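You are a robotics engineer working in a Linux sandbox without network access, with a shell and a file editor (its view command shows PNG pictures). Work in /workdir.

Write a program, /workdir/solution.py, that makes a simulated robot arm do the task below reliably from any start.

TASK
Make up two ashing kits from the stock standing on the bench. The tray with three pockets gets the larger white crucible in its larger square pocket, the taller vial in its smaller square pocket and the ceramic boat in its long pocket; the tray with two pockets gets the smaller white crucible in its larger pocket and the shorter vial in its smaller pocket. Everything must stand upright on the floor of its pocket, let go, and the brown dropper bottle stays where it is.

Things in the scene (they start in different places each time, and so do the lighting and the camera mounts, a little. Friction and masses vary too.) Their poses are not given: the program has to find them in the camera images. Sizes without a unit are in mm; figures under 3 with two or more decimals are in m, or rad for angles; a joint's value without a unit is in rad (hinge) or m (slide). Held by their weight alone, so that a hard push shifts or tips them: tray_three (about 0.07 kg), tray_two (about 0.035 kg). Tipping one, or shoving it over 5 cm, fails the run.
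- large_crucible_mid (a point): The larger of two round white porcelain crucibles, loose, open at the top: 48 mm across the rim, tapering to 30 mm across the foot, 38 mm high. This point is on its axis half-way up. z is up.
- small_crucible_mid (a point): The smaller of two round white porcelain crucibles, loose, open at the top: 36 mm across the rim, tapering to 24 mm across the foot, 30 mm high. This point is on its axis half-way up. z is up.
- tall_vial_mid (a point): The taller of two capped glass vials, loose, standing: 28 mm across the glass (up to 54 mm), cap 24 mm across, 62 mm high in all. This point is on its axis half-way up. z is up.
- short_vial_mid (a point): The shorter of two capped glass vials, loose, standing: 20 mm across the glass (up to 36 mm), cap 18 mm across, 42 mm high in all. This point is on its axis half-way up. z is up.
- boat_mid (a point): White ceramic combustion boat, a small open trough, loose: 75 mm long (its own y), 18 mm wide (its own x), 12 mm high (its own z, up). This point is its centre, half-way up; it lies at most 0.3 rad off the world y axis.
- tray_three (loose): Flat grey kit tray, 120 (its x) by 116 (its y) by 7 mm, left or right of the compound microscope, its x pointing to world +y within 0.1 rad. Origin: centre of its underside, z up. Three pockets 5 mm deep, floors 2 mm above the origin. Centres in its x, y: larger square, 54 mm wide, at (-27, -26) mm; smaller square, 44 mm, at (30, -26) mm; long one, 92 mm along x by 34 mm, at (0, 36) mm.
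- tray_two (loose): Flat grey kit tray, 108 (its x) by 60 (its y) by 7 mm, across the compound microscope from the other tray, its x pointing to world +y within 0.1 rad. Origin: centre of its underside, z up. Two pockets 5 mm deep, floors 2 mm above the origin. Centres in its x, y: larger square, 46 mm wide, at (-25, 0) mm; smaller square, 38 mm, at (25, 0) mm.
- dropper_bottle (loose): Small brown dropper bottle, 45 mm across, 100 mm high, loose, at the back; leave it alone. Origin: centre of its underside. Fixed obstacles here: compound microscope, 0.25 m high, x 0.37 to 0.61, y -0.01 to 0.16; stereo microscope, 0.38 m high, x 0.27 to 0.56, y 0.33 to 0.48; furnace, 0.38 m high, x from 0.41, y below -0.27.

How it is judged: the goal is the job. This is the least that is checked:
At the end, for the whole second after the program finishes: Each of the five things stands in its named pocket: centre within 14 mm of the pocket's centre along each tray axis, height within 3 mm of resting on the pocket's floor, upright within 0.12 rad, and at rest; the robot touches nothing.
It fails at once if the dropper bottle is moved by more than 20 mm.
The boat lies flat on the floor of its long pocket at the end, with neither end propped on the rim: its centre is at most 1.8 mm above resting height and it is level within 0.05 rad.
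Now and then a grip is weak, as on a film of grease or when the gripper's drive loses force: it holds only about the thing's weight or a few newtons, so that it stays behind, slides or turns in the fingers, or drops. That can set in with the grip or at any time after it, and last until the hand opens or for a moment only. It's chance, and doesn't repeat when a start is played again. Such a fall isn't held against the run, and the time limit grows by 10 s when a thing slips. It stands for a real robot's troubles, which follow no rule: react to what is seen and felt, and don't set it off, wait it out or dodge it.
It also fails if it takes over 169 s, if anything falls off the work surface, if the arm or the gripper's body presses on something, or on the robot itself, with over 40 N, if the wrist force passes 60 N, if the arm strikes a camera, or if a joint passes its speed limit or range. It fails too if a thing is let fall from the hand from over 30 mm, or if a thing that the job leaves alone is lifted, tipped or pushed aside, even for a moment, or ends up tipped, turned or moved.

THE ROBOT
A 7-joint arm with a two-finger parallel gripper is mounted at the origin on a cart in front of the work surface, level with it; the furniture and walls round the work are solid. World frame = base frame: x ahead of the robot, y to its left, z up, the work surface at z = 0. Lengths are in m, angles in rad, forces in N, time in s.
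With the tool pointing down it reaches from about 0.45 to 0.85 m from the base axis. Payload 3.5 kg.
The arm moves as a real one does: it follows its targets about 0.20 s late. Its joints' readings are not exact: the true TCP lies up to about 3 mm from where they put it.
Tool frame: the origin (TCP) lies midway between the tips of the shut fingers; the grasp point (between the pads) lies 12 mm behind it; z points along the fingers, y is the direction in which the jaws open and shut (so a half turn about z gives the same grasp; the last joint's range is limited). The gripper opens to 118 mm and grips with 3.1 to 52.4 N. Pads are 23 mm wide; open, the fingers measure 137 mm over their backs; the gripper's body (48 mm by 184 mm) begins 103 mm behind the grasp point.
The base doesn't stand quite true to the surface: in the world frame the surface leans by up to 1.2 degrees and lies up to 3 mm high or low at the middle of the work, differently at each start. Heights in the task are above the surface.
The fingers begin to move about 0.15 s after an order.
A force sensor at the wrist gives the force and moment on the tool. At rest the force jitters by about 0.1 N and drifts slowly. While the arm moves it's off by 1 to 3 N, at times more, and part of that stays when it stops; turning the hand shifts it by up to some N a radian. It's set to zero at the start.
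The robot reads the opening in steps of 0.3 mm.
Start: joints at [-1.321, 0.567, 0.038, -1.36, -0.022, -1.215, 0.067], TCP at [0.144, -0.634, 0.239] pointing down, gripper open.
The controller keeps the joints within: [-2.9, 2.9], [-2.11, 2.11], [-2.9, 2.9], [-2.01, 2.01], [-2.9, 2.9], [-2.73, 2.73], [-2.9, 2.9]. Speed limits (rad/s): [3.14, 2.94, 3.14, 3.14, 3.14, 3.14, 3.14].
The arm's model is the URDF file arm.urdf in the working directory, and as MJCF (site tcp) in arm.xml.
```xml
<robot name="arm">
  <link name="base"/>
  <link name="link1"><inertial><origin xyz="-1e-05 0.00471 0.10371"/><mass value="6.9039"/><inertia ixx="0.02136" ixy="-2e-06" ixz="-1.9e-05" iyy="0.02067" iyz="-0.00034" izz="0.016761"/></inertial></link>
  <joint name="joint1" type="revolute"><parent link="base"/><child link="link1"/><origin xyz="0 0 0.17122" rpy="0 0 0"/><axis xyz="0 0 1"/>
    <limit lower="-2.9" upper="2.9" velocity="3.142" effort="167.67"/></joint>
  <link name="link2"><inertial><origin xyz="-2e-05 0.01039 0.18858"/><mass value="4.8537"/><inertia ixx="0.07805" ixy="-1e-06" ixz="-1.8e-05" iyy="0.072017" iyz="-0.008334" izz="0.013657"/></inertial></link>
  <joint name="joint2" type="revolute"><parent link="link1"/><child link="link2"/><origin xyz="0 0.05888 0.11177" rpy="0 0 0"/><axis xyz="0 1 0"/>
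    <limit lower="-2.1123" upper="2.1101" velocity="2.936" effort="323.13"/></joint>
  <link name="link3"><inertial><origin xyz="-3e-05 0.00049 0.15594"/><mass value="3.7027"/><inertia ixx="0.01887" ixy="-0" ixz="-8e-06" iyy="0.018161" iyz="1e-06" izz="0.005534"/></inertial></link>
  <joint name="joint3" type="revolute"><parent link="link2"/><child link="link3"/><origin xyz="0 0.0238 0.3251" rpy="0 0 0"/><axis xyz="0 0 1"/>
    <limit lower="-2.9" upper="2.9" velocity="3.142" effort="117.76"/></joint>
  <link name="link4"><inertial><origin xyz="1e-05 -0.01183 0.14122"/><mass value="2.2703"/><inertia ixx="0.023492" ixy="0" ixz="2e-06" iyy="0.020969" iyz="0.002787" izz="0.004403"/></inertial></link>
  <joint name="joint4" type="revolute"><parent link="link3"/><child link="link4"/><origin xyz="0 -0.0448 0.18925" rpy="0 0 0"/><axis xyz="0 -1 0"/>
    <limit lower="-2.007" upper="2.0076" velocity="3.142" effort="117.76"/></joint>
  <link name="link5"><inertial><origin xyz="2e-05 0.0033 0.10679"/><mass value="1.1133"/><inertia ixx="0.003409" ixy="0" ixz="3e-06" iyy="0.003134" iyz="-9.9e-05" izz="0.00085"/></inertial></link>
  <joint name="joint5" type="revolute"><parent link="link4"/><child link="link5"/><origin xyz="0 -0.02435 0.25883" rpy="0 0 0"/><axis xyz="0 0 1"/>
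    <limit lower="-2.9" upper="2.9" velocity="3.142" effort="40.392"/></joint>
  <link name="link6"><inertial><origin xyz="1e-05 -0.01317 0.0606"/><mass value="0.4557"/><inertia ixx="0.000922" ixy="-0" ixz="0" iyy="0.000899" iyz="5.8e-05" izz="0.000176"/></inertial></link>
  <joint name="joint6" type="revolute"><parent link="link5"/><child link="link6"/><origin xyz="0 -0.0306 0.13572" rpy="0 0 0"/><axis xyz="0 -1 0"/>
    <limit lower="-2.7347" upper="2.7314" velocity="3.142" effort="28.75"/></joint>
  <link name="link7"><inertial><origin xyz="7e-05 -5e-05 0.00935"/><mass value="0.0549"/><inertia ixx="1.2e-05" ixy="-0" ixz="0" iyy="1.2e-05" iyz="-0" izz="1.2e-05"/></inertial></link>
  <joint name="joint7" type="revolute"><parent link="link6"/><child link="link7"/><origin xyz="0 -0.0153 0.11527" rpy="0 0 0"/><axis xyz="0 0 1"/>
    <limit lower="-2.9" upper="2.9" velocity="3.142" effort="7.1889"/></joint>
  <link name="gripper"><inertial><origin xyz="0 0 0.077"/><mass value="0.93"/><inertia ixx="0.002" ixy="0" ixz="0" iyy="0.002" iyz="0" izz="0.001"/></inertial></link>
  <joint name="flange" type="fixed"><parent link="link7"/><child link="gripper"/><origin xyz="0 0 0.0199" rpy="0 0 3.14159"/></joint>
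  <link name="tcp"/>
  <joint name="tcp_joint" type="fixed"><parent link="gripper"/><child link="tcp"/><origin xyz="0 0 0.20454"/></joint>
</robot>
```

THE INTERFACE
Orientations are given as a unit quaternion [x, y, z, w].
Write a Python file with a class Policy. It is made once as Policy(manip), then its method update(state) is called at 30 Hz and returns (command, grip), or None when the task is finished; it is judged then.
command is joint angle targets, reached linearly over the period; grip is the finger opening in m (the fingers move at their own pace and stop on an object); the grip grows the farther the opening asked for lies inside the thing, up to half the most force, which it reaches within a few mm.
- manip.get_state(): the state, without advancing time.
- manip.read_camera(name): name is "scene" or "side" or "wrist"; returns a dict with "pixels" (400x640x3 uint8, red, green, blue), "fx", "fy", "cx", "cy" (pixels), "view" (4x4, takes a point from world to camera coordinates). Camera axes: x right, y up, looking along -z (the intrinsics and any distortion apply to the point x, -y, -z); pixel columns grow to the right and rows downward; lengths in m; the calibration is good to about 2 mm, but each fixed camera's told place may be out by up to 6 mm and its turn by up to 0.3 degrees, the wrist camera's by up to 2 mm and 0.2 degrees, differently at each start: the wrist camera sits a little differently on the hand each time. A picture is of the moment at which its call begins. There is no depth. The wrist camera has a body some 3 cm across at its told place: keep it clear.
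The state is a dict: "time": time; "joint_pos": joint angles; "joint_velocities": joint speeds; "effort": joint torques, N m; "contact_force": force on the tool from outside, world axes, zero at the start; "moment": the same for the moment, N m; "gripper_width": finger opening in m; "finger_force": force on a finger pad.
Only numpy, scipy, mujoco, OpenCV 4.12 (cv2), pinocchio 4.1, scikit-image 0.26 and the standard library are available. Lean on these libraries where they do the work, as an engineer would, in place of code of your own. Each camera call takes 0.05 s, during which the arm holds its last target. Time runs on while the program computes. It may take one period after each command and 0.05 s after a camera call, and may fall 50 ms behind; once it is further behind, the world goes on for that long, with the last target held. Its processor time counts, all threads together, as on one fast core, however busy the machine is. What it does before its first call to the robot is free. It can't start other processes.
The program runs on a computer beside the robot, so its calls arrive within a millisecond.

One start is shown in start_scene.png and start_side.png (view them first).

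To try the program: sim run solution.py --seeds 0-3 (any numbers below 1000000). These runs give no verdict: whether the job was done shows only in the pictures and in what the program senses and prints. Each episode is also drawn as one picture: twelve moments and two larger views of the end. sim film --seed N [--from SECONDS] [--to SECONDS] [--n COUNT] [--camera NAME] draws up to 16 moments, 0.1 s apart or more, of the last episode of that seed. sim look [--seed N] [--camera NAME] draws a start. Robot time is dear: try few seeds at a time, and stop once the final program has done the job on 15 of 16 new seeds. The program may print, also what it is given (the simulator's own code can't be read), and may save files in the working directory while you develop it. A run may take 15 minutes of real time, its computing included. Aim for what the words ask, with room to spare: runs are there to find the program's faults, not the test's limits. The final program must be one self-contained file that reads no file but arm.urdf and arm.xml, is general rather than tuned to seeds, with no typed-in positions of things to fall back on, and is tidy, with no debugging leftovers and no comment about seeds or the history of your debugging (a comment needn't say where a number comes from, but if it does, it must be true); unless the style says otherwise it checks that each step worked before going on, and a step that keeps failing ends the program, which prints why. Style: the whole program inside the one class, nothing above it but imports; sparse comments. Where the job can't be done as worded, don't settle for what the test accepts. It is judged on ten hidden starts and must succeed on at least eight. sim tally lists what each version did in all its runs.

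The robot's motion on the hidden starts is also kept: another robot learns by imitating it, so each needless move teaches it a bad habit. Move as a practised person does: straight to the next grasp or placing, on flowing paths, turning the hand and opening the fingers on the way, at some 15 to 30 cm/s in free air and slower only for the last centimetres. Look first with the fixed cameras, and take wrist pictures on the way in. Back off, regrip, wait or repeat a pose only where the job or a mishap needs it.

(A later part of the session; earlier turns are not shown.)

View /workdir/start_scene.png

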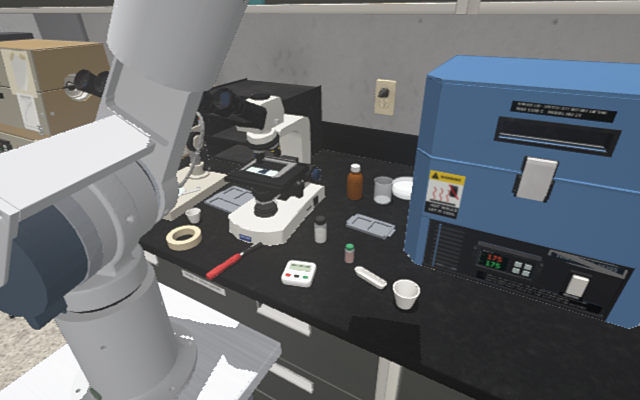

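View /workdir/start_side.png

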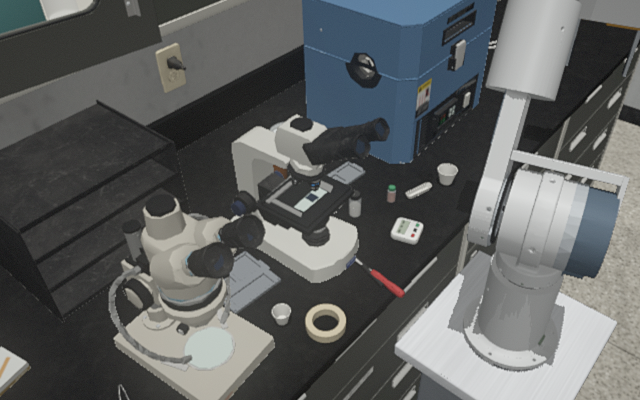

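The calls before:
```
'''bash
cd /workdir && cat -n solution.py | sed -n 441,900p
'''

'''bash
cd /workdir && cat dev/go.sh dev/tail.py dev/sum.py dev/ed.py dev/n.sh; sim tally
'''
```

```text
   441	                break
   442	            hinge = np.einsum("njab,jb->nja", axes[left, :7], self.model.jnt_axis)
   443	            jac = np.zeros((len(left), 7, 7))
   444	            jac[:, :3] = np.cross(hinge, origins[left, -1:] - origins[left, :7]).transpose(0, 2, 1)
   445	            jac[:, 3:6] = hinge.transpose(0, 2, 1)
   446	            jac[:, 6, 2], jac[:, 6, 3] = 1, -give / 0.006 * expit(bend)
   447	            step = np.linalg.solve(jac, error[..., None])[..., 0]
   448	            q[left] += step / np.maximum(1, np.abs(step).max(1, keepdims=True) / 0.5)
   449	        return q, origins, axes
   450	
   451	    def gaps(self, origins, axes, spheres, boxes):
   452	        """Least distance from the spheres, in each of the frames, to upright boxes with rounded sides."""
   453	        p = origins[:, None] + spheres[:, :3] @ axes.transpose(0, 2, 1)
   454	        z = p[..., 2] - self.bench_height(p)
   455	        x, y = p[..., 0] + self.mean[1] * z, p[..., 1] + self.mean[2] * z
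   456	        least = np.full(z.shape, 1.0)
   457	        for x0, y0, z0, x1, y1, z1, radius in boxes:
   458	            dx, dy, dz = np.maximum(x0 - x, x - x1), np.maximum(y0 - y, y - y1), np.maximum(z0 - z, z - z1)
   459	            side = np.sqrt(np.maximum(dx, 0) ** 2 + np.maximum(dy, 0) ** 2) + np.minimum(np.maximum(dx, dy), 0) - radius
   460	            least = np.minimum(least, np.sqrt(np.maximum(side, 0) ** 2 + np.maximum(dz, 0) ** 2)
   461	                               + np.minimum(np.maximum(side, dz), 0))
   462	        return (least - spheres[:, 3]).min(1)
   463	
   464	    def hand_clearance(self, poses, opening, others):
   465	        """Clearance of the hand and its load. Gaps to loose items count double: they are known better."""
   466	        tips = [(x, side * (opening / 2 + 0.005), z, 0.005 - z / 12)
   467	                for x in (-0.006, 0.006) for side in (-1, 1) for z in (-0.004, -0.03, -0.06)]
   468	        if self.held:
   469	            tips += [(*p, 0.001) for p in self.held.offset + self.held.points[::4] @ self.held.turn.T]
   470	        loose = []
   471	        for item in others:
   472	            centre, radius = self.centre(item), item.width / 2
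   473	            extent = np.abs(item.points @ self.attitude(item).T).max(0)
   474	            core = np.maximum(extent[:2] - radius, 0)
   475	            top = centre[2] - self.bench_height(centre) + extent[2]
   476	            loose.append([*centre[:2] - core, -1, *centre[:2] + core, top, radius])
   477	        frames = poses[:, :3], self.hand_axes(poses)
   478	        gap = np.minimum(self.gaps(*frames, np.r_[self.hand, tips], self.FIXED),
   479	                         2 * self.gaps(*frames, np.array(tips), loose))
   480	        if np.abs(poses[:, 4]).max() > 0.5:
   481	            gap = np.minimum(gap, self.gaps(*frames, self.hand, np.r_[self.BELOW, np.reshape(loose, (-1, 7))]))
   482	        return gap
   483	
   484	    def arm_clearance(self, poses, guess=None):
   485	        """Joint angles, the clearance of wrist and forearm, and the room to the joint limits on a like scale."""
   486	        q, origins, axes = self.inverse(poses, guess)
   487	        gap = np.minimum(self.gaps(origins[:, 5], axes[:, 5], self.hub, np.r_[self.FIXED, self.BELOW]),
   488	                         self.gaps(origins[:, 4], axes[:, 4], self.forearm, self.FIXED))
   489	        spare = np.minimum(([2.8, 2.0, 1.3, 1.97, 2.8, 2.6, 2.8] - np.abs(q)).min(1), -0.2 - q[:, 5])
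   490	        return q, gap, self.ROOM + spare - 10 * np.linalg.norm(origins[:, -1] - poses[:, :3], axis=1)
   491	
   492	    # ---- Choosing grips
   493	
   494	    def pinch_pose(self, pinch, depth, floor, style):
   495	        """The pose with the pads on `pinch` and the fingertips `depth` beyond it, but not below `floor`."""
   496	        lean = style[..., 1:2]
   497	        pose = np.concatenate([np.zeros_like(style[..., :3]), style], -1)
   498	        depth = np.minimum(depth, (pinch[2] - floor - 0.009 * np.abs(np.sin(lean))) / np.maximum(np.cos(lean), 0.5))
   499	        pose[..., :3] = pinch + depth * self.hand_axes(pose)[..., 2]
   500	        return pose
   501	
   502	    def grasp_pose(self, item, style):
   503	        """The hand's pose round an item, for styles (yaw, lean, roll, joint 3)."""
   504	        centre = self.centre(item)
   505	        pinch = centre + self.attitude(item)[:, 2] * (item.pinch - item.height / 2)
   506	        if item.tip:
   507	            return self.pinch_pose(pinch, 0.012, self.bench_height(centre) + 1.5 * item.support + 0.003, style)
   508	        return self.pinch_pose(pinch, 0.02, pinch[2] - item.pinch + item.fingertips, style)
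   509	
   510	    def place_pose(self, item, style):
   511	        pose = self.grasp_pose(item, style)
   512	        pose[..., :3] += self.seat(item) - self.centre(item)
   513	        return pose
   514	
   515	    def spot_pose(self, item, style):
   516	        floor = self.bench_height(self.OPEN_SPOT)
   517	        return self.pinch_pose(np.r_[self.OPEN_SPOT, floor + max(item.pinch, 0.014)], 0.008, floor, style)
   518	
   519	    @staticmethod
   520	    def grip_width(item):
   521	        """A fallen boat is taken by its ends, so that leaning the hand rolls it."""
   522	        return np.ptp(item.points[:, 1]) if item.tip else item.width
   523	
   524	    @staticmethod
   525	    def half_turns(angle):
   526	        """The angle less the nearest whole number of half turns."""
   527	        return (angle + np.pi / 2) % np.pi - np.pi / 2
   528	
   529	    def skew(self, item, yaw):
   530	        """How far the jaws are from square to the boat, which swings into line as they shut."""
   531	        return self.half_turns(yaw - self.yaw(item) - np.pi / 2) * (item.kind == "boat" and not item.tip)
   532	
   533	    def style_costs(self, item, where, leans, yaws, swings):
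   534	        """For each lean and yaw, the best style and how cramped or strained it is."""
   535	        styles = np.array([(y, lean, 0, s) for lean in leans for y in yaws for s in swings])
   536	        poses, opening, others = where(item, styles), self.grip_width(item) + 2 * self.FINGER_GAP, self.others(item)
   537	        gap = np.repeat(self.hand_clearance(poses[::len(swings)], opening, others), len(swings))
   538	        roomy = gap > 0
   539	        gap[roomy] = np.min([gap[roomy], *self.arm_clearance(poses[roomy])[1:]], 0)
   540	        cost = (np.maximum(0.028 - gap, 0) / 0.007) ** 2 + 1e3 * (gap <= 0)
   541	        cost += (styles[:, 1] / (1.5 if item.tip else 0.35)) ** 2 + 0.5 * np.abs(styles[:, 3] + 0.45)
   542	        if where == self.grasp_pose:
   543	            cost += (self.skew(item, styles[:, 0]) / 0.18) ** 2
   544	            # A hand that is hemmed in toward the tray on this side would have to climb out.
   545	            toward = min((self.centre(t) - self.centre(item) for t in self.trays), key=np.linalg.norm)
   546	            poses[:, :3] += 0.035 * toward / max(np.linalg.norm(toward), 0.1) + [0, 0, 0.04]
   547	            cost += 3 * np.repeat(self.hand_clearance(poses[::len(swings)], opening, []) < 0.005, len(swings))
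   548	        cost = cost.reshape(-1, len(swings))
   549	        best = styles.reshape(-1, len(swings), 4)[np.arange(len(cost)), cost.argmin(1)]
   550	        return best.reshape(len(leans), -1, 4), cost.min(1).reshape(len(leans), -1)
   551	
   552	    def across(self, a, b):
   553	        return (a[1] > self.FIXED[0, 1]) != (b[1] > self.FIXED[0, 1])
   554	
   555	    def travel(self, a, yaws_a, b, yaws_b):
   556	        """Roughly the seconds from a to b for each pair of yaws; on the way over the microscope turning is cheap."""
   557	        turn = np.abs(np.subtract.outer(yaws_a, yaws_b))
   558	        return 4 * np.linalg.norm(a[:2] - b[:2]) + (2.5 + 0.6 * turn if self.across(a, b) else 1.3 * turn)
   559	
   560	    def options(self, item, grasp_grid, place_grid):
   561	        """Cost and styles for each pair of grasp and place yaws, with much the same lean so that it stays upright."""
   562	        grasps, grasp_cost = self.style_costs(item, self.grasp_pose, *grasp_grid)
   563	        places, place_cost = self.style_costs(item, self.place_pose, *place_grid)
   564	        tilt = np.subtract.outer(grasp_grid[0], place_grid[0]) / (0.02 if item.kind == "boat" else 0.035)
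   565	        total = grasp_cost[:, None, :, None] + place_cost[None, :, None] + tilt[..., None, None] ** 2
   566	        total = total.reshape(-1, *total.shape[2:])
   567	        (i, j), (g, p) = np.divmod(total.argmin(0), len(places)), np.indices(total.shape[1:])
   568	        cost = total.min(0) + self.travel(self.centre(item), grasp_grid[1], self.seat(item), place_grid[1])
   569	        return SimpleNamespace(cost=cost, grasp=grasps[i, g], place=places[j, p])
   570	
   571	    def choose_next(self, todo):
   572	        """The item to move next and the hand styles for it, from the cheapest way through all that are left."""
   573	        def spread(centre, step, count):
   574	            return centre + step * np.arange(-count, count + 1)
   575	
   576	        for item in todo:
   577	            yaws = 2 * [spread(0, np.pi / 10, 7)]
   578	            if item.kind == "boat":
   579	                square = np.pi / 2 + self.half_turns(self.yaw(item))
   580	                yaws = np.r_[spread(square, 0.2, 2), spread(square - np.pi, 0.2, 2)], self.yaw(item.tray) - [0, np.pi]
   581	            item.options = item.options or self.options(
   582	                item, *[(spread(-0.13, 0.065, 4), y, [-1.2, -0.95, -0.65, -0.2, 0.3]) for y in yaws])
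   583	
   584	        @functools.cache
   585	        def onward(first, rest):
   586	            """Cost for each pair of the first item's yaws, with the best way through the rest."""
   587	            mine = todo[first].options
   588	            after = [(self.travel(self.seat(todo[first]), mine.place[0, :, 0], self.centre(todo[n]),
   589	                                  todo[n].options.grasp[:, 0, 0]) + onward(n, rest - {n}).min(1)).min(1) for n in rest]
   590	            return mine.cost + (np.min(after, 0) if rest else 0)
   591	
   592	        totals = [onward(n, frozenset(range(len(todo))) - {n})
   593	                  + self.travel(self.centre(item), item.options.grasp[:, 0, 0], self.pose, self.pose[3:4])
   594	                  for n, item in enumerate(todo)]
   595	        if len(todo) == len(self.items):  # the outermost item lies on the way in, and is awkward to come back to
   596	            nearest = np.argmin([np.linalg.norm(self.centre(item) - self.pose[:3]) for item in todo])
   597	            totals[nearest] -= 100
   598	        item, total = min(zip(todo, totals), key=lambda pair: pair[1].min())
   599	        at = np.unravel_index(total.argmin(), total.shape)
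   600	        fine = self.options(item, *[
   601	            (spread(style[1], 0.022, 2), spread(style[0], 0.08, count), spread(style[3], 0.08, 2))
   602	            for style, count in ((item.options.grasp[at], 2), (item.options.place[at], 2 * (item.kind != "boat")))])
   603	        total = fine.cost + self.travel(self.centre(item), fine.grasp[:, 0, 0], self.pose, self.pose[3:4])
   604	        at = np.unravel_index(total.argmin(), total.shape)
   605	        self.note("style", item.name, fine.grasp[at], fine.place[at], round(total.min(), 1))
   606	        if total[at] > 1e3:
   607	            raise RuntimeError(f"there is no room for the hand to move the {item.name}")
   608	        return item, fine.grasp[at], fine.place[at]
   609	
   610	    def choose_tumble(self, item):
   611	        """Styles to take a fallen item and lean the hand over until it stands, or at least to move it into the open."""
   612	        leans, swings, found = np.arange(-0.6, 0.61, 0.1), [-1.2, -0.9, -0.5, 0.0, 0.4], []
   613	        free = item.tip > 3 and item.kind != "boat"
   614	        for yaw in np.arange(-3.3, 2.8, 0.3) if free else self.half_turns(self.yaw(item)) + np.pi * np.arange(-1, 2):
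   615	            grasps, costs = self.style_costs(item, self.grasp_pose, leans, [yaw], swings)
   616	            top_side = 1 if item.tip > 3 else np.sign(np.cos(yaw - self.yaw(item)))
   617	            for grasp, cost in zip(grasps[:, 0], costs[:, 0]):
   618	                found.append((cost, grasp, top_side, 1.2 if item.tip > 3 else item.tip - 0.12))
   619	                found.append((cost + 25, grasp, top_side, 0))
   620	        best = np.inf, None, None
   621	        for cost, grasp, top_side, turn in sorted(found, key=lambda f: f[0]):
   622	            lean = grasp[1] - top_side * turn
   623	            if cost < min(best[0], 1e3) and abs(lean) < 1.45:
   624	                yaws = (np.array([0.8, 1.1, 1.4]) if turn else np.array([-1.2, -0.9])) - np.pi * (top_side < 0)
   625	                places, costs = self.style_costs(item, self.spot_pose, [lean], yaws, [-0.5, 0.0])
   626	                best = min(best, (cost + costs.min(), grasp, places[0, costs.argmin()]), key=lambda b: b[0])
   627	        self.note("event tumble", item.name, *best)
   628	        if best[0] > 1e3:
   629	            raise RuntimeError(f"the {item.name} has fallen where the hand cannot take hold of it")
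   630	        return best[1:]
   631	
   632	    # ---- Paths
   633	
   634	    def route(self, goal, leave, arrive, opening, others):
   635	        """Straight up by `leave`, along a short smooth spline that keeps clear, and straight down by `arrive`."""
   636	        count, scale = 11, np.array([1, 1, 1, 0.1, 0.4, 0.4, 0.06])
   637	        knots = np.clip(np.arange(-3, count + 1) / (count - 3), 0, 1)
   638	        basis = BSpline.design_matrix(np.linspace(0, 1, 91), knots, 3).toarray()
   639	        ends = np.array([self.pose, goal])
   640	        ends[:, 2] += leave, arrive
   641	        control = np.r_[ends[:1], np.linspace(*ends, count - 2), ends[1:]]
   642	        control[[1, -2], 2] += min(leave, 0.02), 0.02
   643	        slope, bend = np.diff(np.eye(count), 1, 0), np.diff(np.eye(count), 2, 0)
   644	        stiffness = slope.T @ slope + 1.5 * bend.T @ bend
   645	        # In these coordinates the spline's energy is a plain sum of squares about its relaxed shape.
   646	        control[2:-2] -= np.linalg.solve(stiffness[2:-2, 2:-2], stiffness[2:-2] @ control)
   647	        modes = np.zeros((count, count - 4))
   648	        modes[2:-2] = np.linalg.inv(np.linalg.cholesky(stiffness[2:-2, 2:-2])).T
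   649	        free = np.eye(7)[[0, 1, 2, 3, 4, 6]] / scale
   650	
   651	        def spline(x, rows=slice(None)):
   652	            return basis[rows] @ (control + modes @ x.reshape(-1, 6) @ free)
   653	
   654	        def room(poses, guess=None):
   655	            q, *arm = self.arm_clearance(poses, guess)
   656	            return np.stack([self.hand_clearance(poses, opening, others), *arm], 1), q
   657	
   658	        at_ends = room(ends)[0]
< truncated lines 219-229 >
....reshape(-1, 7), np.tile(q, (6, 1)))[0].reshape(6, -1, 3)
   670	            return np.einsum("dnk,nm->nkmd", (there - here) / 0.001, basis[rows] @ modes).reshape(here.size, -1)
   671	
   672	        def shortfall(x):
   673	            return (need - room(spline(x))[0]).max()
   674	
   675	        def good_enough(x):
   676	            tried.append(x)
   677	            if abs(x @ x - tried[-2] @ tried[-2]) < 0.008 and slack(x).min() > -0.0025:
   678	                raise StopIteration
   679	
   680	        best = None
   681	        for height in (0.42, 0.33) if self.across(*ends) else (0, 0.33, 0.42):
   682	            lift = np.zeros((count, 7))
   683	            if height:
   684	                arch = ends[[0, 0, 0, 0, 0, 0, 1, 1, 1, 1, 1]]
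   685	                arch[3:-3] = np.linspace(*ends, count - 6)
   686	                arch[2:-2, 2] = np.maximum(height * np.array([0.55, 1, 1, 1, 1, 1, 0.55]), arch[2:-2, 2])
   687	                lift = arch - control
   688	            x = np.linalg.solve(modes[2:-2], lift[2:-2] @ np.linalg.pinv(free)).ravel()
   689	            if height or shortfall(x) > 0.003:
   690	                tried = [x]
   691	                with contextlib.suppress(StopIteration):
   692	                    minimize(lambda x: x @ x / 2, x, jac=lambda x: x, method="SLSQP", callback=good_enough,
   693	                             constraints={"type": "ineq", "fun": slack, "jac": slack_slope}, options={"maxiter": 12})
   694	                x = min(tried[:1] + tried[-3:], key=lambda x: x @ x + 10 * max(shortfall(x) - 0.003, 0))
   695	            if best is None or shortfall(x) < shortfall(best):
   696	                best = x
   697	            if shortfall(best) < 0.005:
   698	                break
   699	        gap = room(spline(best))[0].min(0)
   700	        self.note("route", height, round(spline(best)[:, 2].max(), 3), round(shortfall(best), 3), gap, at_ends.min(1))
   701	        if np.any(gap < np.minimum(0.003, at_ends.min(0) - 0.003)):
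   702	            raise RuntimeError("there is no clear path for the hand")
   703	        return np.r_[[self.pose], spline(best), [goal]]
   704	
   705	    def schedule(self, path, creep=0.0):
   706	        """The path sampled once a period: brisk in free air, slow at the end, and slowest for `creep`."""
   707	        q = self.inverse(path)[0]
   708	        run = np.r_[0, np.cumsum(np.linalg.norm(np.diff(path, axis=0) * [1, 1, 1, 0.1, 0.1, 0.1, 0.05], axis=1) + 1e-9)]
   709	        s = np.linspace(0, run[-1], int(run[-1] / 0.0005) + 3)
   710	        rate = np.abs(np.gradient(interp1d(run, q, axis=0)(s), s, axis=0)).max(1)
   711	        speed = np.minimum(0.3, 1.6 / (maximum_filter(rate, 31) + 1e-6))
   712	        speed = np.minimum(speed, np.sqrt(1.6 * s) + 0.02)
   713	        line = gaussian_filter1d(interp1d(run, path[:, :3], axis=0)(s), 16, axis=0, mode="nearest")
   714	        curve = np.linalg.norm(np.gradient(np.gradient(line, s, axis=0), s, axis=0), axis=1)
   715	        speed = np.minimum(speed, np.maximum(0.12, 1 / np.sqrt(maximum_filter(curve, 41) + 1e-6)))
   716	        left = np.maximum(s[-1] - s - creep, 0)
   717	        speed = np.minimum(speed, np.minimum(np.sqrt(1.2 * left), 5 * left) + (0.006 if creep else 0.025))
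   718	        times = np.r_[0, np.cumsum(np.diff(s) * 2 / (speed[1:] + speed[:-1]))]
   719	        ticks = np.arange(-4, times[-1] / self.DT + 6) * self.DT
   720	        plan = gaussian_filter1d(interp1d(run, path, axis=0)(np.interp(ticks, times, s)), 2, axis=0, mode="nearest")
   721	        return plan + 0.07 * np.gradient(plan, self.DT, axis=0)  # leads by part of the arm's lag, which cuts corners
   722	
   723	    # ---- Moving
   724	
   725	    def aim(self, pose):
   726	        joints = self.inverse(pose[None], self.joints[None], give=0.2)[0][0]
   727	        self.pose, self.joints = pose, self.joints + np.clip(joints - self.joints, -0.2, 0.2)
   728	
   729	    def actual_pose(self):
   730	        q = self.state["joint_pos"]
   731	        origins, axes = self.forward(q[None])
   732	        angles = Rotation.from_matrix(self.bench_turn(0).T @ axes[0, -1] * [1, -1, -1]).as_euler("ZYX")
   733	        return np.r_[origins[0, -1], angles, q[2]]
   734	
   735	    def tcp(self):
   736	        return self.forward(self.state["joint_pos"][None])[0][0, -1]
   737	
   738	    def follow(self, plan, target=None, opening=None, halt=None):
   739	        """Plays a schedule, taking wrist pictures and bending toward target(). False if halt() cut it short."""
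   740	        goal = target() if target else None
   741	        offset, wanted, eased = np.zeros((3, 7))
   742	        duration = (len(plan) - 1) * self.DT
   743	        distance = np.linalg.norm(plan[:, :3] - plan[-1, :3], axis=1)
   744	        last = np.argmax(distance < 0.03) * self.DT
   745	        looks = list(np.linspace(min(0.65, last), last, int(np.clip(last / 0.4, 1, 8)))) if target else []
   746	        at = interp1d(np.arange(len(plan)) * self.DT, plan, axis=0, bounds_error=False, fill_value=(plan[0], plan[-1]))
   747	        t, clock = 0.0, np.inf
   748	        while t < duration or np.abs(wanted - offset)[:3].max() > 0.0003:
   749	            if looks and t >= looks[0]:
   750	                looks.pop(0)
   751	                self.look()
   752	                wanted = target() - goal
   753	            now = self.manip.get_state()["time"]
   754	            step, clock = np.clip(now - clock, self.DT, self.DT + 0.05), now
   755	            # An item that has slipped may hang low, so it is brought down slowly from higher up.
   756	            wary = self.held and self.held.slipped and np.linalg.norm(at(t)[:3] - plan[-1, :3]) < 0.034
   757	            t += step * (min(1, 0.0005 / (np.linalg.norm((at(t + self.DT) - at(t))[:3]) + 1e-6)) if wary else 1)
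   758	            eased += (wanted - eased) * step * 9
   759	            offset += (eased - offset) * step * 9
   760	            if opening and self.tcp()[2] > plan[0, 2] + self.leave - 0.015:
   761	                self.opening = opening
   762	            # The target stands still during a picture, so it leads a little just before one.
   763	            self.aim(at(t + (0.025 if looks and t >= looks[0] else 0)) + offset)
   764	            yield
   765	            if halt and halt():
   766	                return False
   767	        return True
   768	
   769	    def settle(self, within):
   770	        for _ in range(15):
   771	            if np.linalg.norm(self.tcp() - self.pose[:3]) < within:
   772	                break
   773	            yield
   774	
   775	    # ---- Watching
   776	
   777	    def look(self):
   778	        cam = self.picture("wrist")
   779	        if self.held and not self.held.tip:
   780	            self.check_grip(cam, self.held)
   781	        self.note("look", [t.name for t in self.trays + [i for i in self.items if i.status == "stock"] if self.measure(cam, t)])
   782	        for item in self.items:
   783	            if item.status == "placed" and self.check_seat(cam, item):
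   784	                item.status = "seated"
   785	
   786	    def check_grip(self, cam, item):
   787	        """Follows the boat's skew in the pads, and notices an item that has slid down or swung."""
   788	        def scores(shifts, turns):
   789	            turns = Rotation.from_rotvec(turns).as_matrix()
   790	            return self.rim_match(cam, item, cam.tcp + (item.offset + shifts) @ cam.axes.T,
   791	                                  cam.axes @ turns @ item.turn)[0], turns
   792	
   793	        up = cam.axes[2]
   794	        if item.kind == "boat":
   795	            side, skew = np.mgrid[-0.002:0.002:5j, -0.24:0.24:25j].reshape(2, -1)
   796	            score, turns = scores(np.outer(side, [0, 1, 0]), np.outer(skew, up))
   797	            best = (score - 0.5 * np.abs(skew) - 30 * np.abs(side)).argmax()
   798	            if score[best] > 0.7:
   799	                item.offset, item.turn = item.offset + [0, side[best], 0], turns[best] @ item.turn
   800	                if skew[best]: self.note("event skew", round(skew[best], 2), side[best], round(score[best], 2))
   801	        slide, swing = np.mgrid[-0.004:0.024:15j, -0.42:0.42:15j].reshape(2, -1)
   802	        score, _ = scores(-np.outer(slide, up), np.outer(swing, [0, 1, 0]))
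   803	        unmoved = score[(np.abs(slide) < 0.003) & (np.abs(swing) < 0.07)].max()
   804	        item.slipped |= score.max() > max(0.8, unmoved + 0.2)
   805	        self.note("grip", round(unmoved, 2), round(score.max(), 2), round(slide[score.argmax()], 3), round(swing[score.argmax()], 2))
   806	
   807	    def check_seat(self, cam, item):
   808	        """Looks for the item's top over its pocket; True if it is there, False if not, None with no clear view."""
   809	        seat, tray = self.seat(item), item.tray
   810	        if not 0.1 < -self.to_camera(cam, seat)[2] < 0.45:
   811	            return None
   812	        reach = item.play + 0.001
   813	        shifts = np.mgrid[-reach:reach:17j, -reach:reach:17j, 0:1].reshape(3, -1).T @ self.attitude(tray).T
   814	        found = []
   815	        for skew in (0, -0.05, 0.05, -0.1, 0.1, -0.16, 0.16) if item.kind == "boat" else (0,):
   816	            score, seen = self.rim_match(cam, item, seat + shifts, self.bench_turn(self.yaw(tray) + np.pi / 2 + skew)[None])
   817	            if seen[len(seen) // 2] < 0.6:
   818	                return None
   819	            found.append(score.max())
   820	            self.note("seat", item.name, round(score.max(), 2), shifts[score.argmax(), :2], round(seen[score.argmax()], 2), round(np.percentile(score, 90), 2))
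   821	            if score.max() > 0.62:
   822	                return True
   823	        return False
   824	
   825	    def spot(self, item):
   826	        """Searches one wrist picture for a fallen item, upright or not; the fixed cameras help to tell which."""
   827	        cam, *fixed = (self.picture(name) for name in self.CAMERAS[::-1])
   828	        if self.check_seat(cam, item):
   829	            self.mark_placed(item, "seated")
   830	            return True
   831	        grid, allowed = self.bench_grid(0.003, 0.005)
   832	        support = 0.005 * self.on_tray(grid)
   833	        grid[..., 2] += support
   834	        middle = grid + [0, 0, 0.01]
   835	        allowed &= (self.small_bright(cam, middle) | (support > 0)) & (self.sample(cam.fingers, self.project(cam, middle), 1) == 0)
   836	        for other in self.others(item):
   837	            allowed &= np.linalg.norm((grid - self.centre(other))[..., :2], axis=2) > (other.width + item.width) / 2.5
   838	        found = []
   839	        for tip in item.rests:
   840	            yaws = np.arange(0, 2 * np.pi, np.pi / 10) if 0 < tip < 3 else np.arange(0, np.pi, 0.2 if item.kind == "boat" else 4)
   841	            score, choice = self.score_map(cam, item, grid, allowed, [self.bench_turn(y, tip) for y in yaws], 2.5)
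   842	            peaks = np.flatnonzero((score == maximum_filter(score, 9)) & (score > 0.5))
   843	            for i in sorted(peaks, key=lambda i: -score.flat[i])[:3]:
   844	                for flip in (0, np.pi) if 0 < tip < 3 else (0,):
   845	                    found.append((*self.refine(cam, fixed, item, grid.reshape(-1, 3)[i], yaws[choice.flat[i]] + flip, tip),
   846	                                  support.flat[i], tip))
   847	        found.sort(key=lambda f: -f[0])
   848	        for f in found[:4]: self.note("event found", item.name, *[np.round(x, 3) for x in f])
   849	        for score, centre, yaw, under, tip in found[:2]:
   850	            self.introduce(item, centre, yaw, 0.003, under, tip)
   851	            if score > 0.75 and self.measure(cam, item):
   852	                item.status = "stock"
   853	                if not tip and np.all(np.abs((self.centre(item) - self.seat(item)) @ self.attitude(item.tray))[:2] < item.play - 0.002):
   854	                    item.status = "seated" if item.kind != "boat" or abs(self.skew(item, self.yaw(item.tray))) < 0.1 else "stock"
   855	                return True
   856	        return False
   857	
   858	    def refine(self, cam, fixed, item, foot, yaw, tip):
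   859	        """The best pose near a candidate, scored by its outline in all cameras and by its colours."""
   860	        found = []
   861	        for turn in yaw + np.linspace(-0.15, 0.15, 7 if 0 < tip < 3 or item.kind == "boat" else 1):
   862	            attitude = self.bench_turn(turn, tip)
   863	            centres = foot + np.mgrid[-0.006:0.006:13j, -0.006:0.006:13j, 0:1].reshape(3, -1).T
   864	            centres[:, 2] -= (item.points @ attitude[2]).min()
   865	            score = self.match(cam, item, centres, attitude)
   866	            found.append((score.max(), centres[score.argmax()], turn, attitude))
   867	        score, centre, yaw, attitude = max(found, key=lambda f: f[0])
   868	        nearby = centre + np.mgrid[-0.002:0.002:3j, -0.002:0.002:3j, 0:1].reshape(3, -1).T
   869	        score += 0.3 * (max(self.match(c, item, nearby, attitude).max() for c in fixed) - 0.6)
   870	        ends = centre + np.outer([-0.3, 0.45], attitude[:, 2] * item.height)
   871	        if self.is_green(cam, ends[None])[0, 1] != (item.name == "short vial"):
   872	            score -= 0.4
   873	        if item.name == "tall vial" and tip:
   874	            low, high = self.sample(cam.grey, self.project(cam, ends[None]))[0]
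   875	            score += 0.2 * np.clip(np.log((low + 5) / (high + 5)) - 0.5, -1, 0)
   876	        return score - 0.02 * tip, centre, yaw
   877	
   878	    # ---- The job
   879	
   880	    def go(self, pose, opening):
   881	        yield from self.follow(self.schedule(self.route(pose, self.leave, 0, opening, self.others(None))), None, opening)
   882	        self.leave = 0
   883	
   884	    def rise(self, height):
   885	        path = np.linspace(self.pose, self.pose + [0, 0, height, 0, 0, 0, 0], 5)
   886	        yield from self.follow(self.schedule(path))
   887	        self.leave = 0
   888	
   889	    def find(self, item):
   890	        """Looks for a lost item from where the hand is, then from above each part of the bench."""
   891	        self.opening = max(self.opening, item.width + 2 * self.FINGER_GAP)
   892	        if abs(self.pose[4]) > 0.5:
   893	            yield from self.go(np.r_[self.OPEN_SPOT, 0.15, self.pose[3] - np.sign(self.pose[3]) * 0.9, 0, 0, -0.5], 0.1)
   894	        elif self.pose[2] < 0.09:
   895	            yield from self.rise(0.1 - self.pose[2])
   896	        yield from self.settle(0.003)
   897	        views = [np.r_[x, y, 0.2, np.pi / 2, lean, 0, -0.5] for x, y, lean in
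   898	                 ((0.45, (self.FIXED[0, 1] + self.FIXED[4, 4]) / 2, 0), (0.45, (self.FIXED[0, 4] + self.FIXED[3, 1]) / 2, -0.15))]
   899	        views.sort(key=lambda view: self.across(view, self.pose))
   900	        for view in [None] + views:
```

```text
cd /workdir; cat solution.py dev/tail.py $2 > dev/logged.py; sim run dev/logged.py --seeds $1 > dev/out.txt; grep -v 'printed:' dev/out.txt | sed "s/(forces smoothed.*limit)//"; python3 dev/sum.py $(grep -o 'key [0-9]*' dev/out.txt | cut -c5-)


import pickle, time
np.set_printoptions(precision=4, suppress=True, linewidth=170)
Base = Policy
class Tap:
    def __init__(s, m): s.m = m; s.pics = []; s.key = None
    def get_state(s): return s.m.get_state()
    def read_camera(s, n):
        st = s.m.get_state(); c = s.m.read_camera(n)
        if s.key is None: s.key = int(abs(c['view'][0, 3]) * 1e7) % 100000
        s.pics.append((n, st, c, s.p.mean.copy(), s.p.held and (s.p.held.name, s.p.held.offset.copy(), s.p.held.turn.copy()))); return c
class Policy(Base):
    def __init__(s, m):
        s.tap = Tap(m); s.tap.p = s; s.log = []; s.notes = []; super().__init__(s.tap)
    def note(s, *a):
        s.notes.append(f"{s.tap.get_state()['time']:6.2f} " + ' '.join(map(str, a)))
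    def update(s, st):
        r = None
        try:
            r = super().update(st)
        finally:
            if r is not None: s.log.append((st, r[0].copy(), r[1], s.held and s.held.name))
            if r is None or len(s.log) % 300 == 0:
                if r is None:
                    for n in ('scene', 'side', 'wrist'): s.tap.read_camera(n)
                    pickle.dump((s.log, s.tap.pics), open(f'/workdir/data/run_{s.tap.key}.pkl', 'wb')); print('key', s.tap.key)
                open(f'/workdir/data/run_{s.tap.key}.txt', 'w').write('\n'.join(s.notes) + '\n')
        return r
import sys,pickle,re,numpy as np
for k in sys.argv[1:]:
    print('==',k)
    L=open(f'data/run_{k}.txt').read().replace('np.','').split('\n')
    try: log,pics=pickle.load(open(f'data/run_{k}.pkl','rb'))
    except Exception: log=[]
    t=np.array([l[0]['time'] for l in log]);F=np.array([l[0]['contact_force'] for l in log]);ff=np.array([l[0]['finger_force'] for l in log]);w=np.array([l[0]['gripper_width'] for l in log])
    g=[];t0=0
    for l in L:
        p=l.split()
        if len(p)<2: continue
        if p[1]=='gripped':t0=float(p[0]);g=[]
        if p[1]=='grip':g.append(f'{p[2]}/{p[3]}' + (f'({p[4]},{p[5]})' if float(p[3])-float(p[2])>.2 else ''))
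        if p[1]=='placed':
            t1=float(p[0]);ex=''
            if len(log):
                m=(t>t0+.2)&(t<t1);ex=f'| F {np.linalg.norm(F[(t>t1-.3)&(t<t1+.5)],axis=1).max():.0f} pickF {np.linalg.norm(F[(t>t0-.5)&(t<t0+.3)],axis=1).max():.0f}'+(f' minff {ff[m].min():.1f} dw {np.ptp(w[m])*1e3:.1f}' if m.any() else '')
            print(l[:l.index(']')+1],ex,' '.join(g))
        if p[1]=='event':print(l)
    S={}
    for l in L:
        m=re.match(r'\s*\S+ seat ([a-z ]+) (\S+) \[\s*(\S+)\s+(\S+)\s*\]',l)
        if m:S.setdefault(m[1],[]).append([float(m[2]),float(m[3])*1e3,float(m[4])*1e3])
    print('   seats',' '.join(f'{n}: n{len(v)} first{v[0][0]} min{min(x[0] for x in v)} {np.median(v,0)[1:]}' for n,v in S.items()))
s=open('/workdir/solution.py').read()
def rep(a,b):
    global s
    assert s.count(a)==1,(s.count(a),a); s=s.replace(a,b)
def between(a,b,new):
    global s
    i=s.index(a);j=s.index(b,i) if b else len(s);s=s[:i]+new+s[j:]
def save(): open('/workdir/solution.py','w').write(s)
sed "s/True/1/g;s/False/0/g;s/np\.//g;s/[()',]//g;s/tray_three/T3/;s/tray_two/T2/;s/large crucible/LC/;s/small crucible/SC/;s/tall vial/TV/;s/short vial/SV/" data/run_$1.txt | tail -n +20| cut -c1-200
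version 1, dev/dump.py: 4 runs, on seeds 0-3; peak wrist force 0 N, highest fall 0 mm, largest shift of a thing to be left alone 0 mm
version 2, dev/dump.py: 12 runs, on seeds 0-11; peak wrist force 0 N, highest fall 0 mm, largest shift of a thing to be left alone 0 mm
version 3, dev/survey.py: 1 runs, on seeds 0; peak wrist force 1 N, highest fall 0 mm, largest shift of a thing to be left alone 0 mm
version 4, dev/logged.py: 2 runs, on seeds 0-1; peak wrist force 37 N, highest fall 0 mm, largest shift of a thing to be left alone 0 mm
version 5, dev/logged.py: 6 runs, on seeds 2-7; peak wrist force 33 N, highest fall 0 mm, largest shift of a thing to be left alone 0 mm
The program as it stands hasn't run.
```

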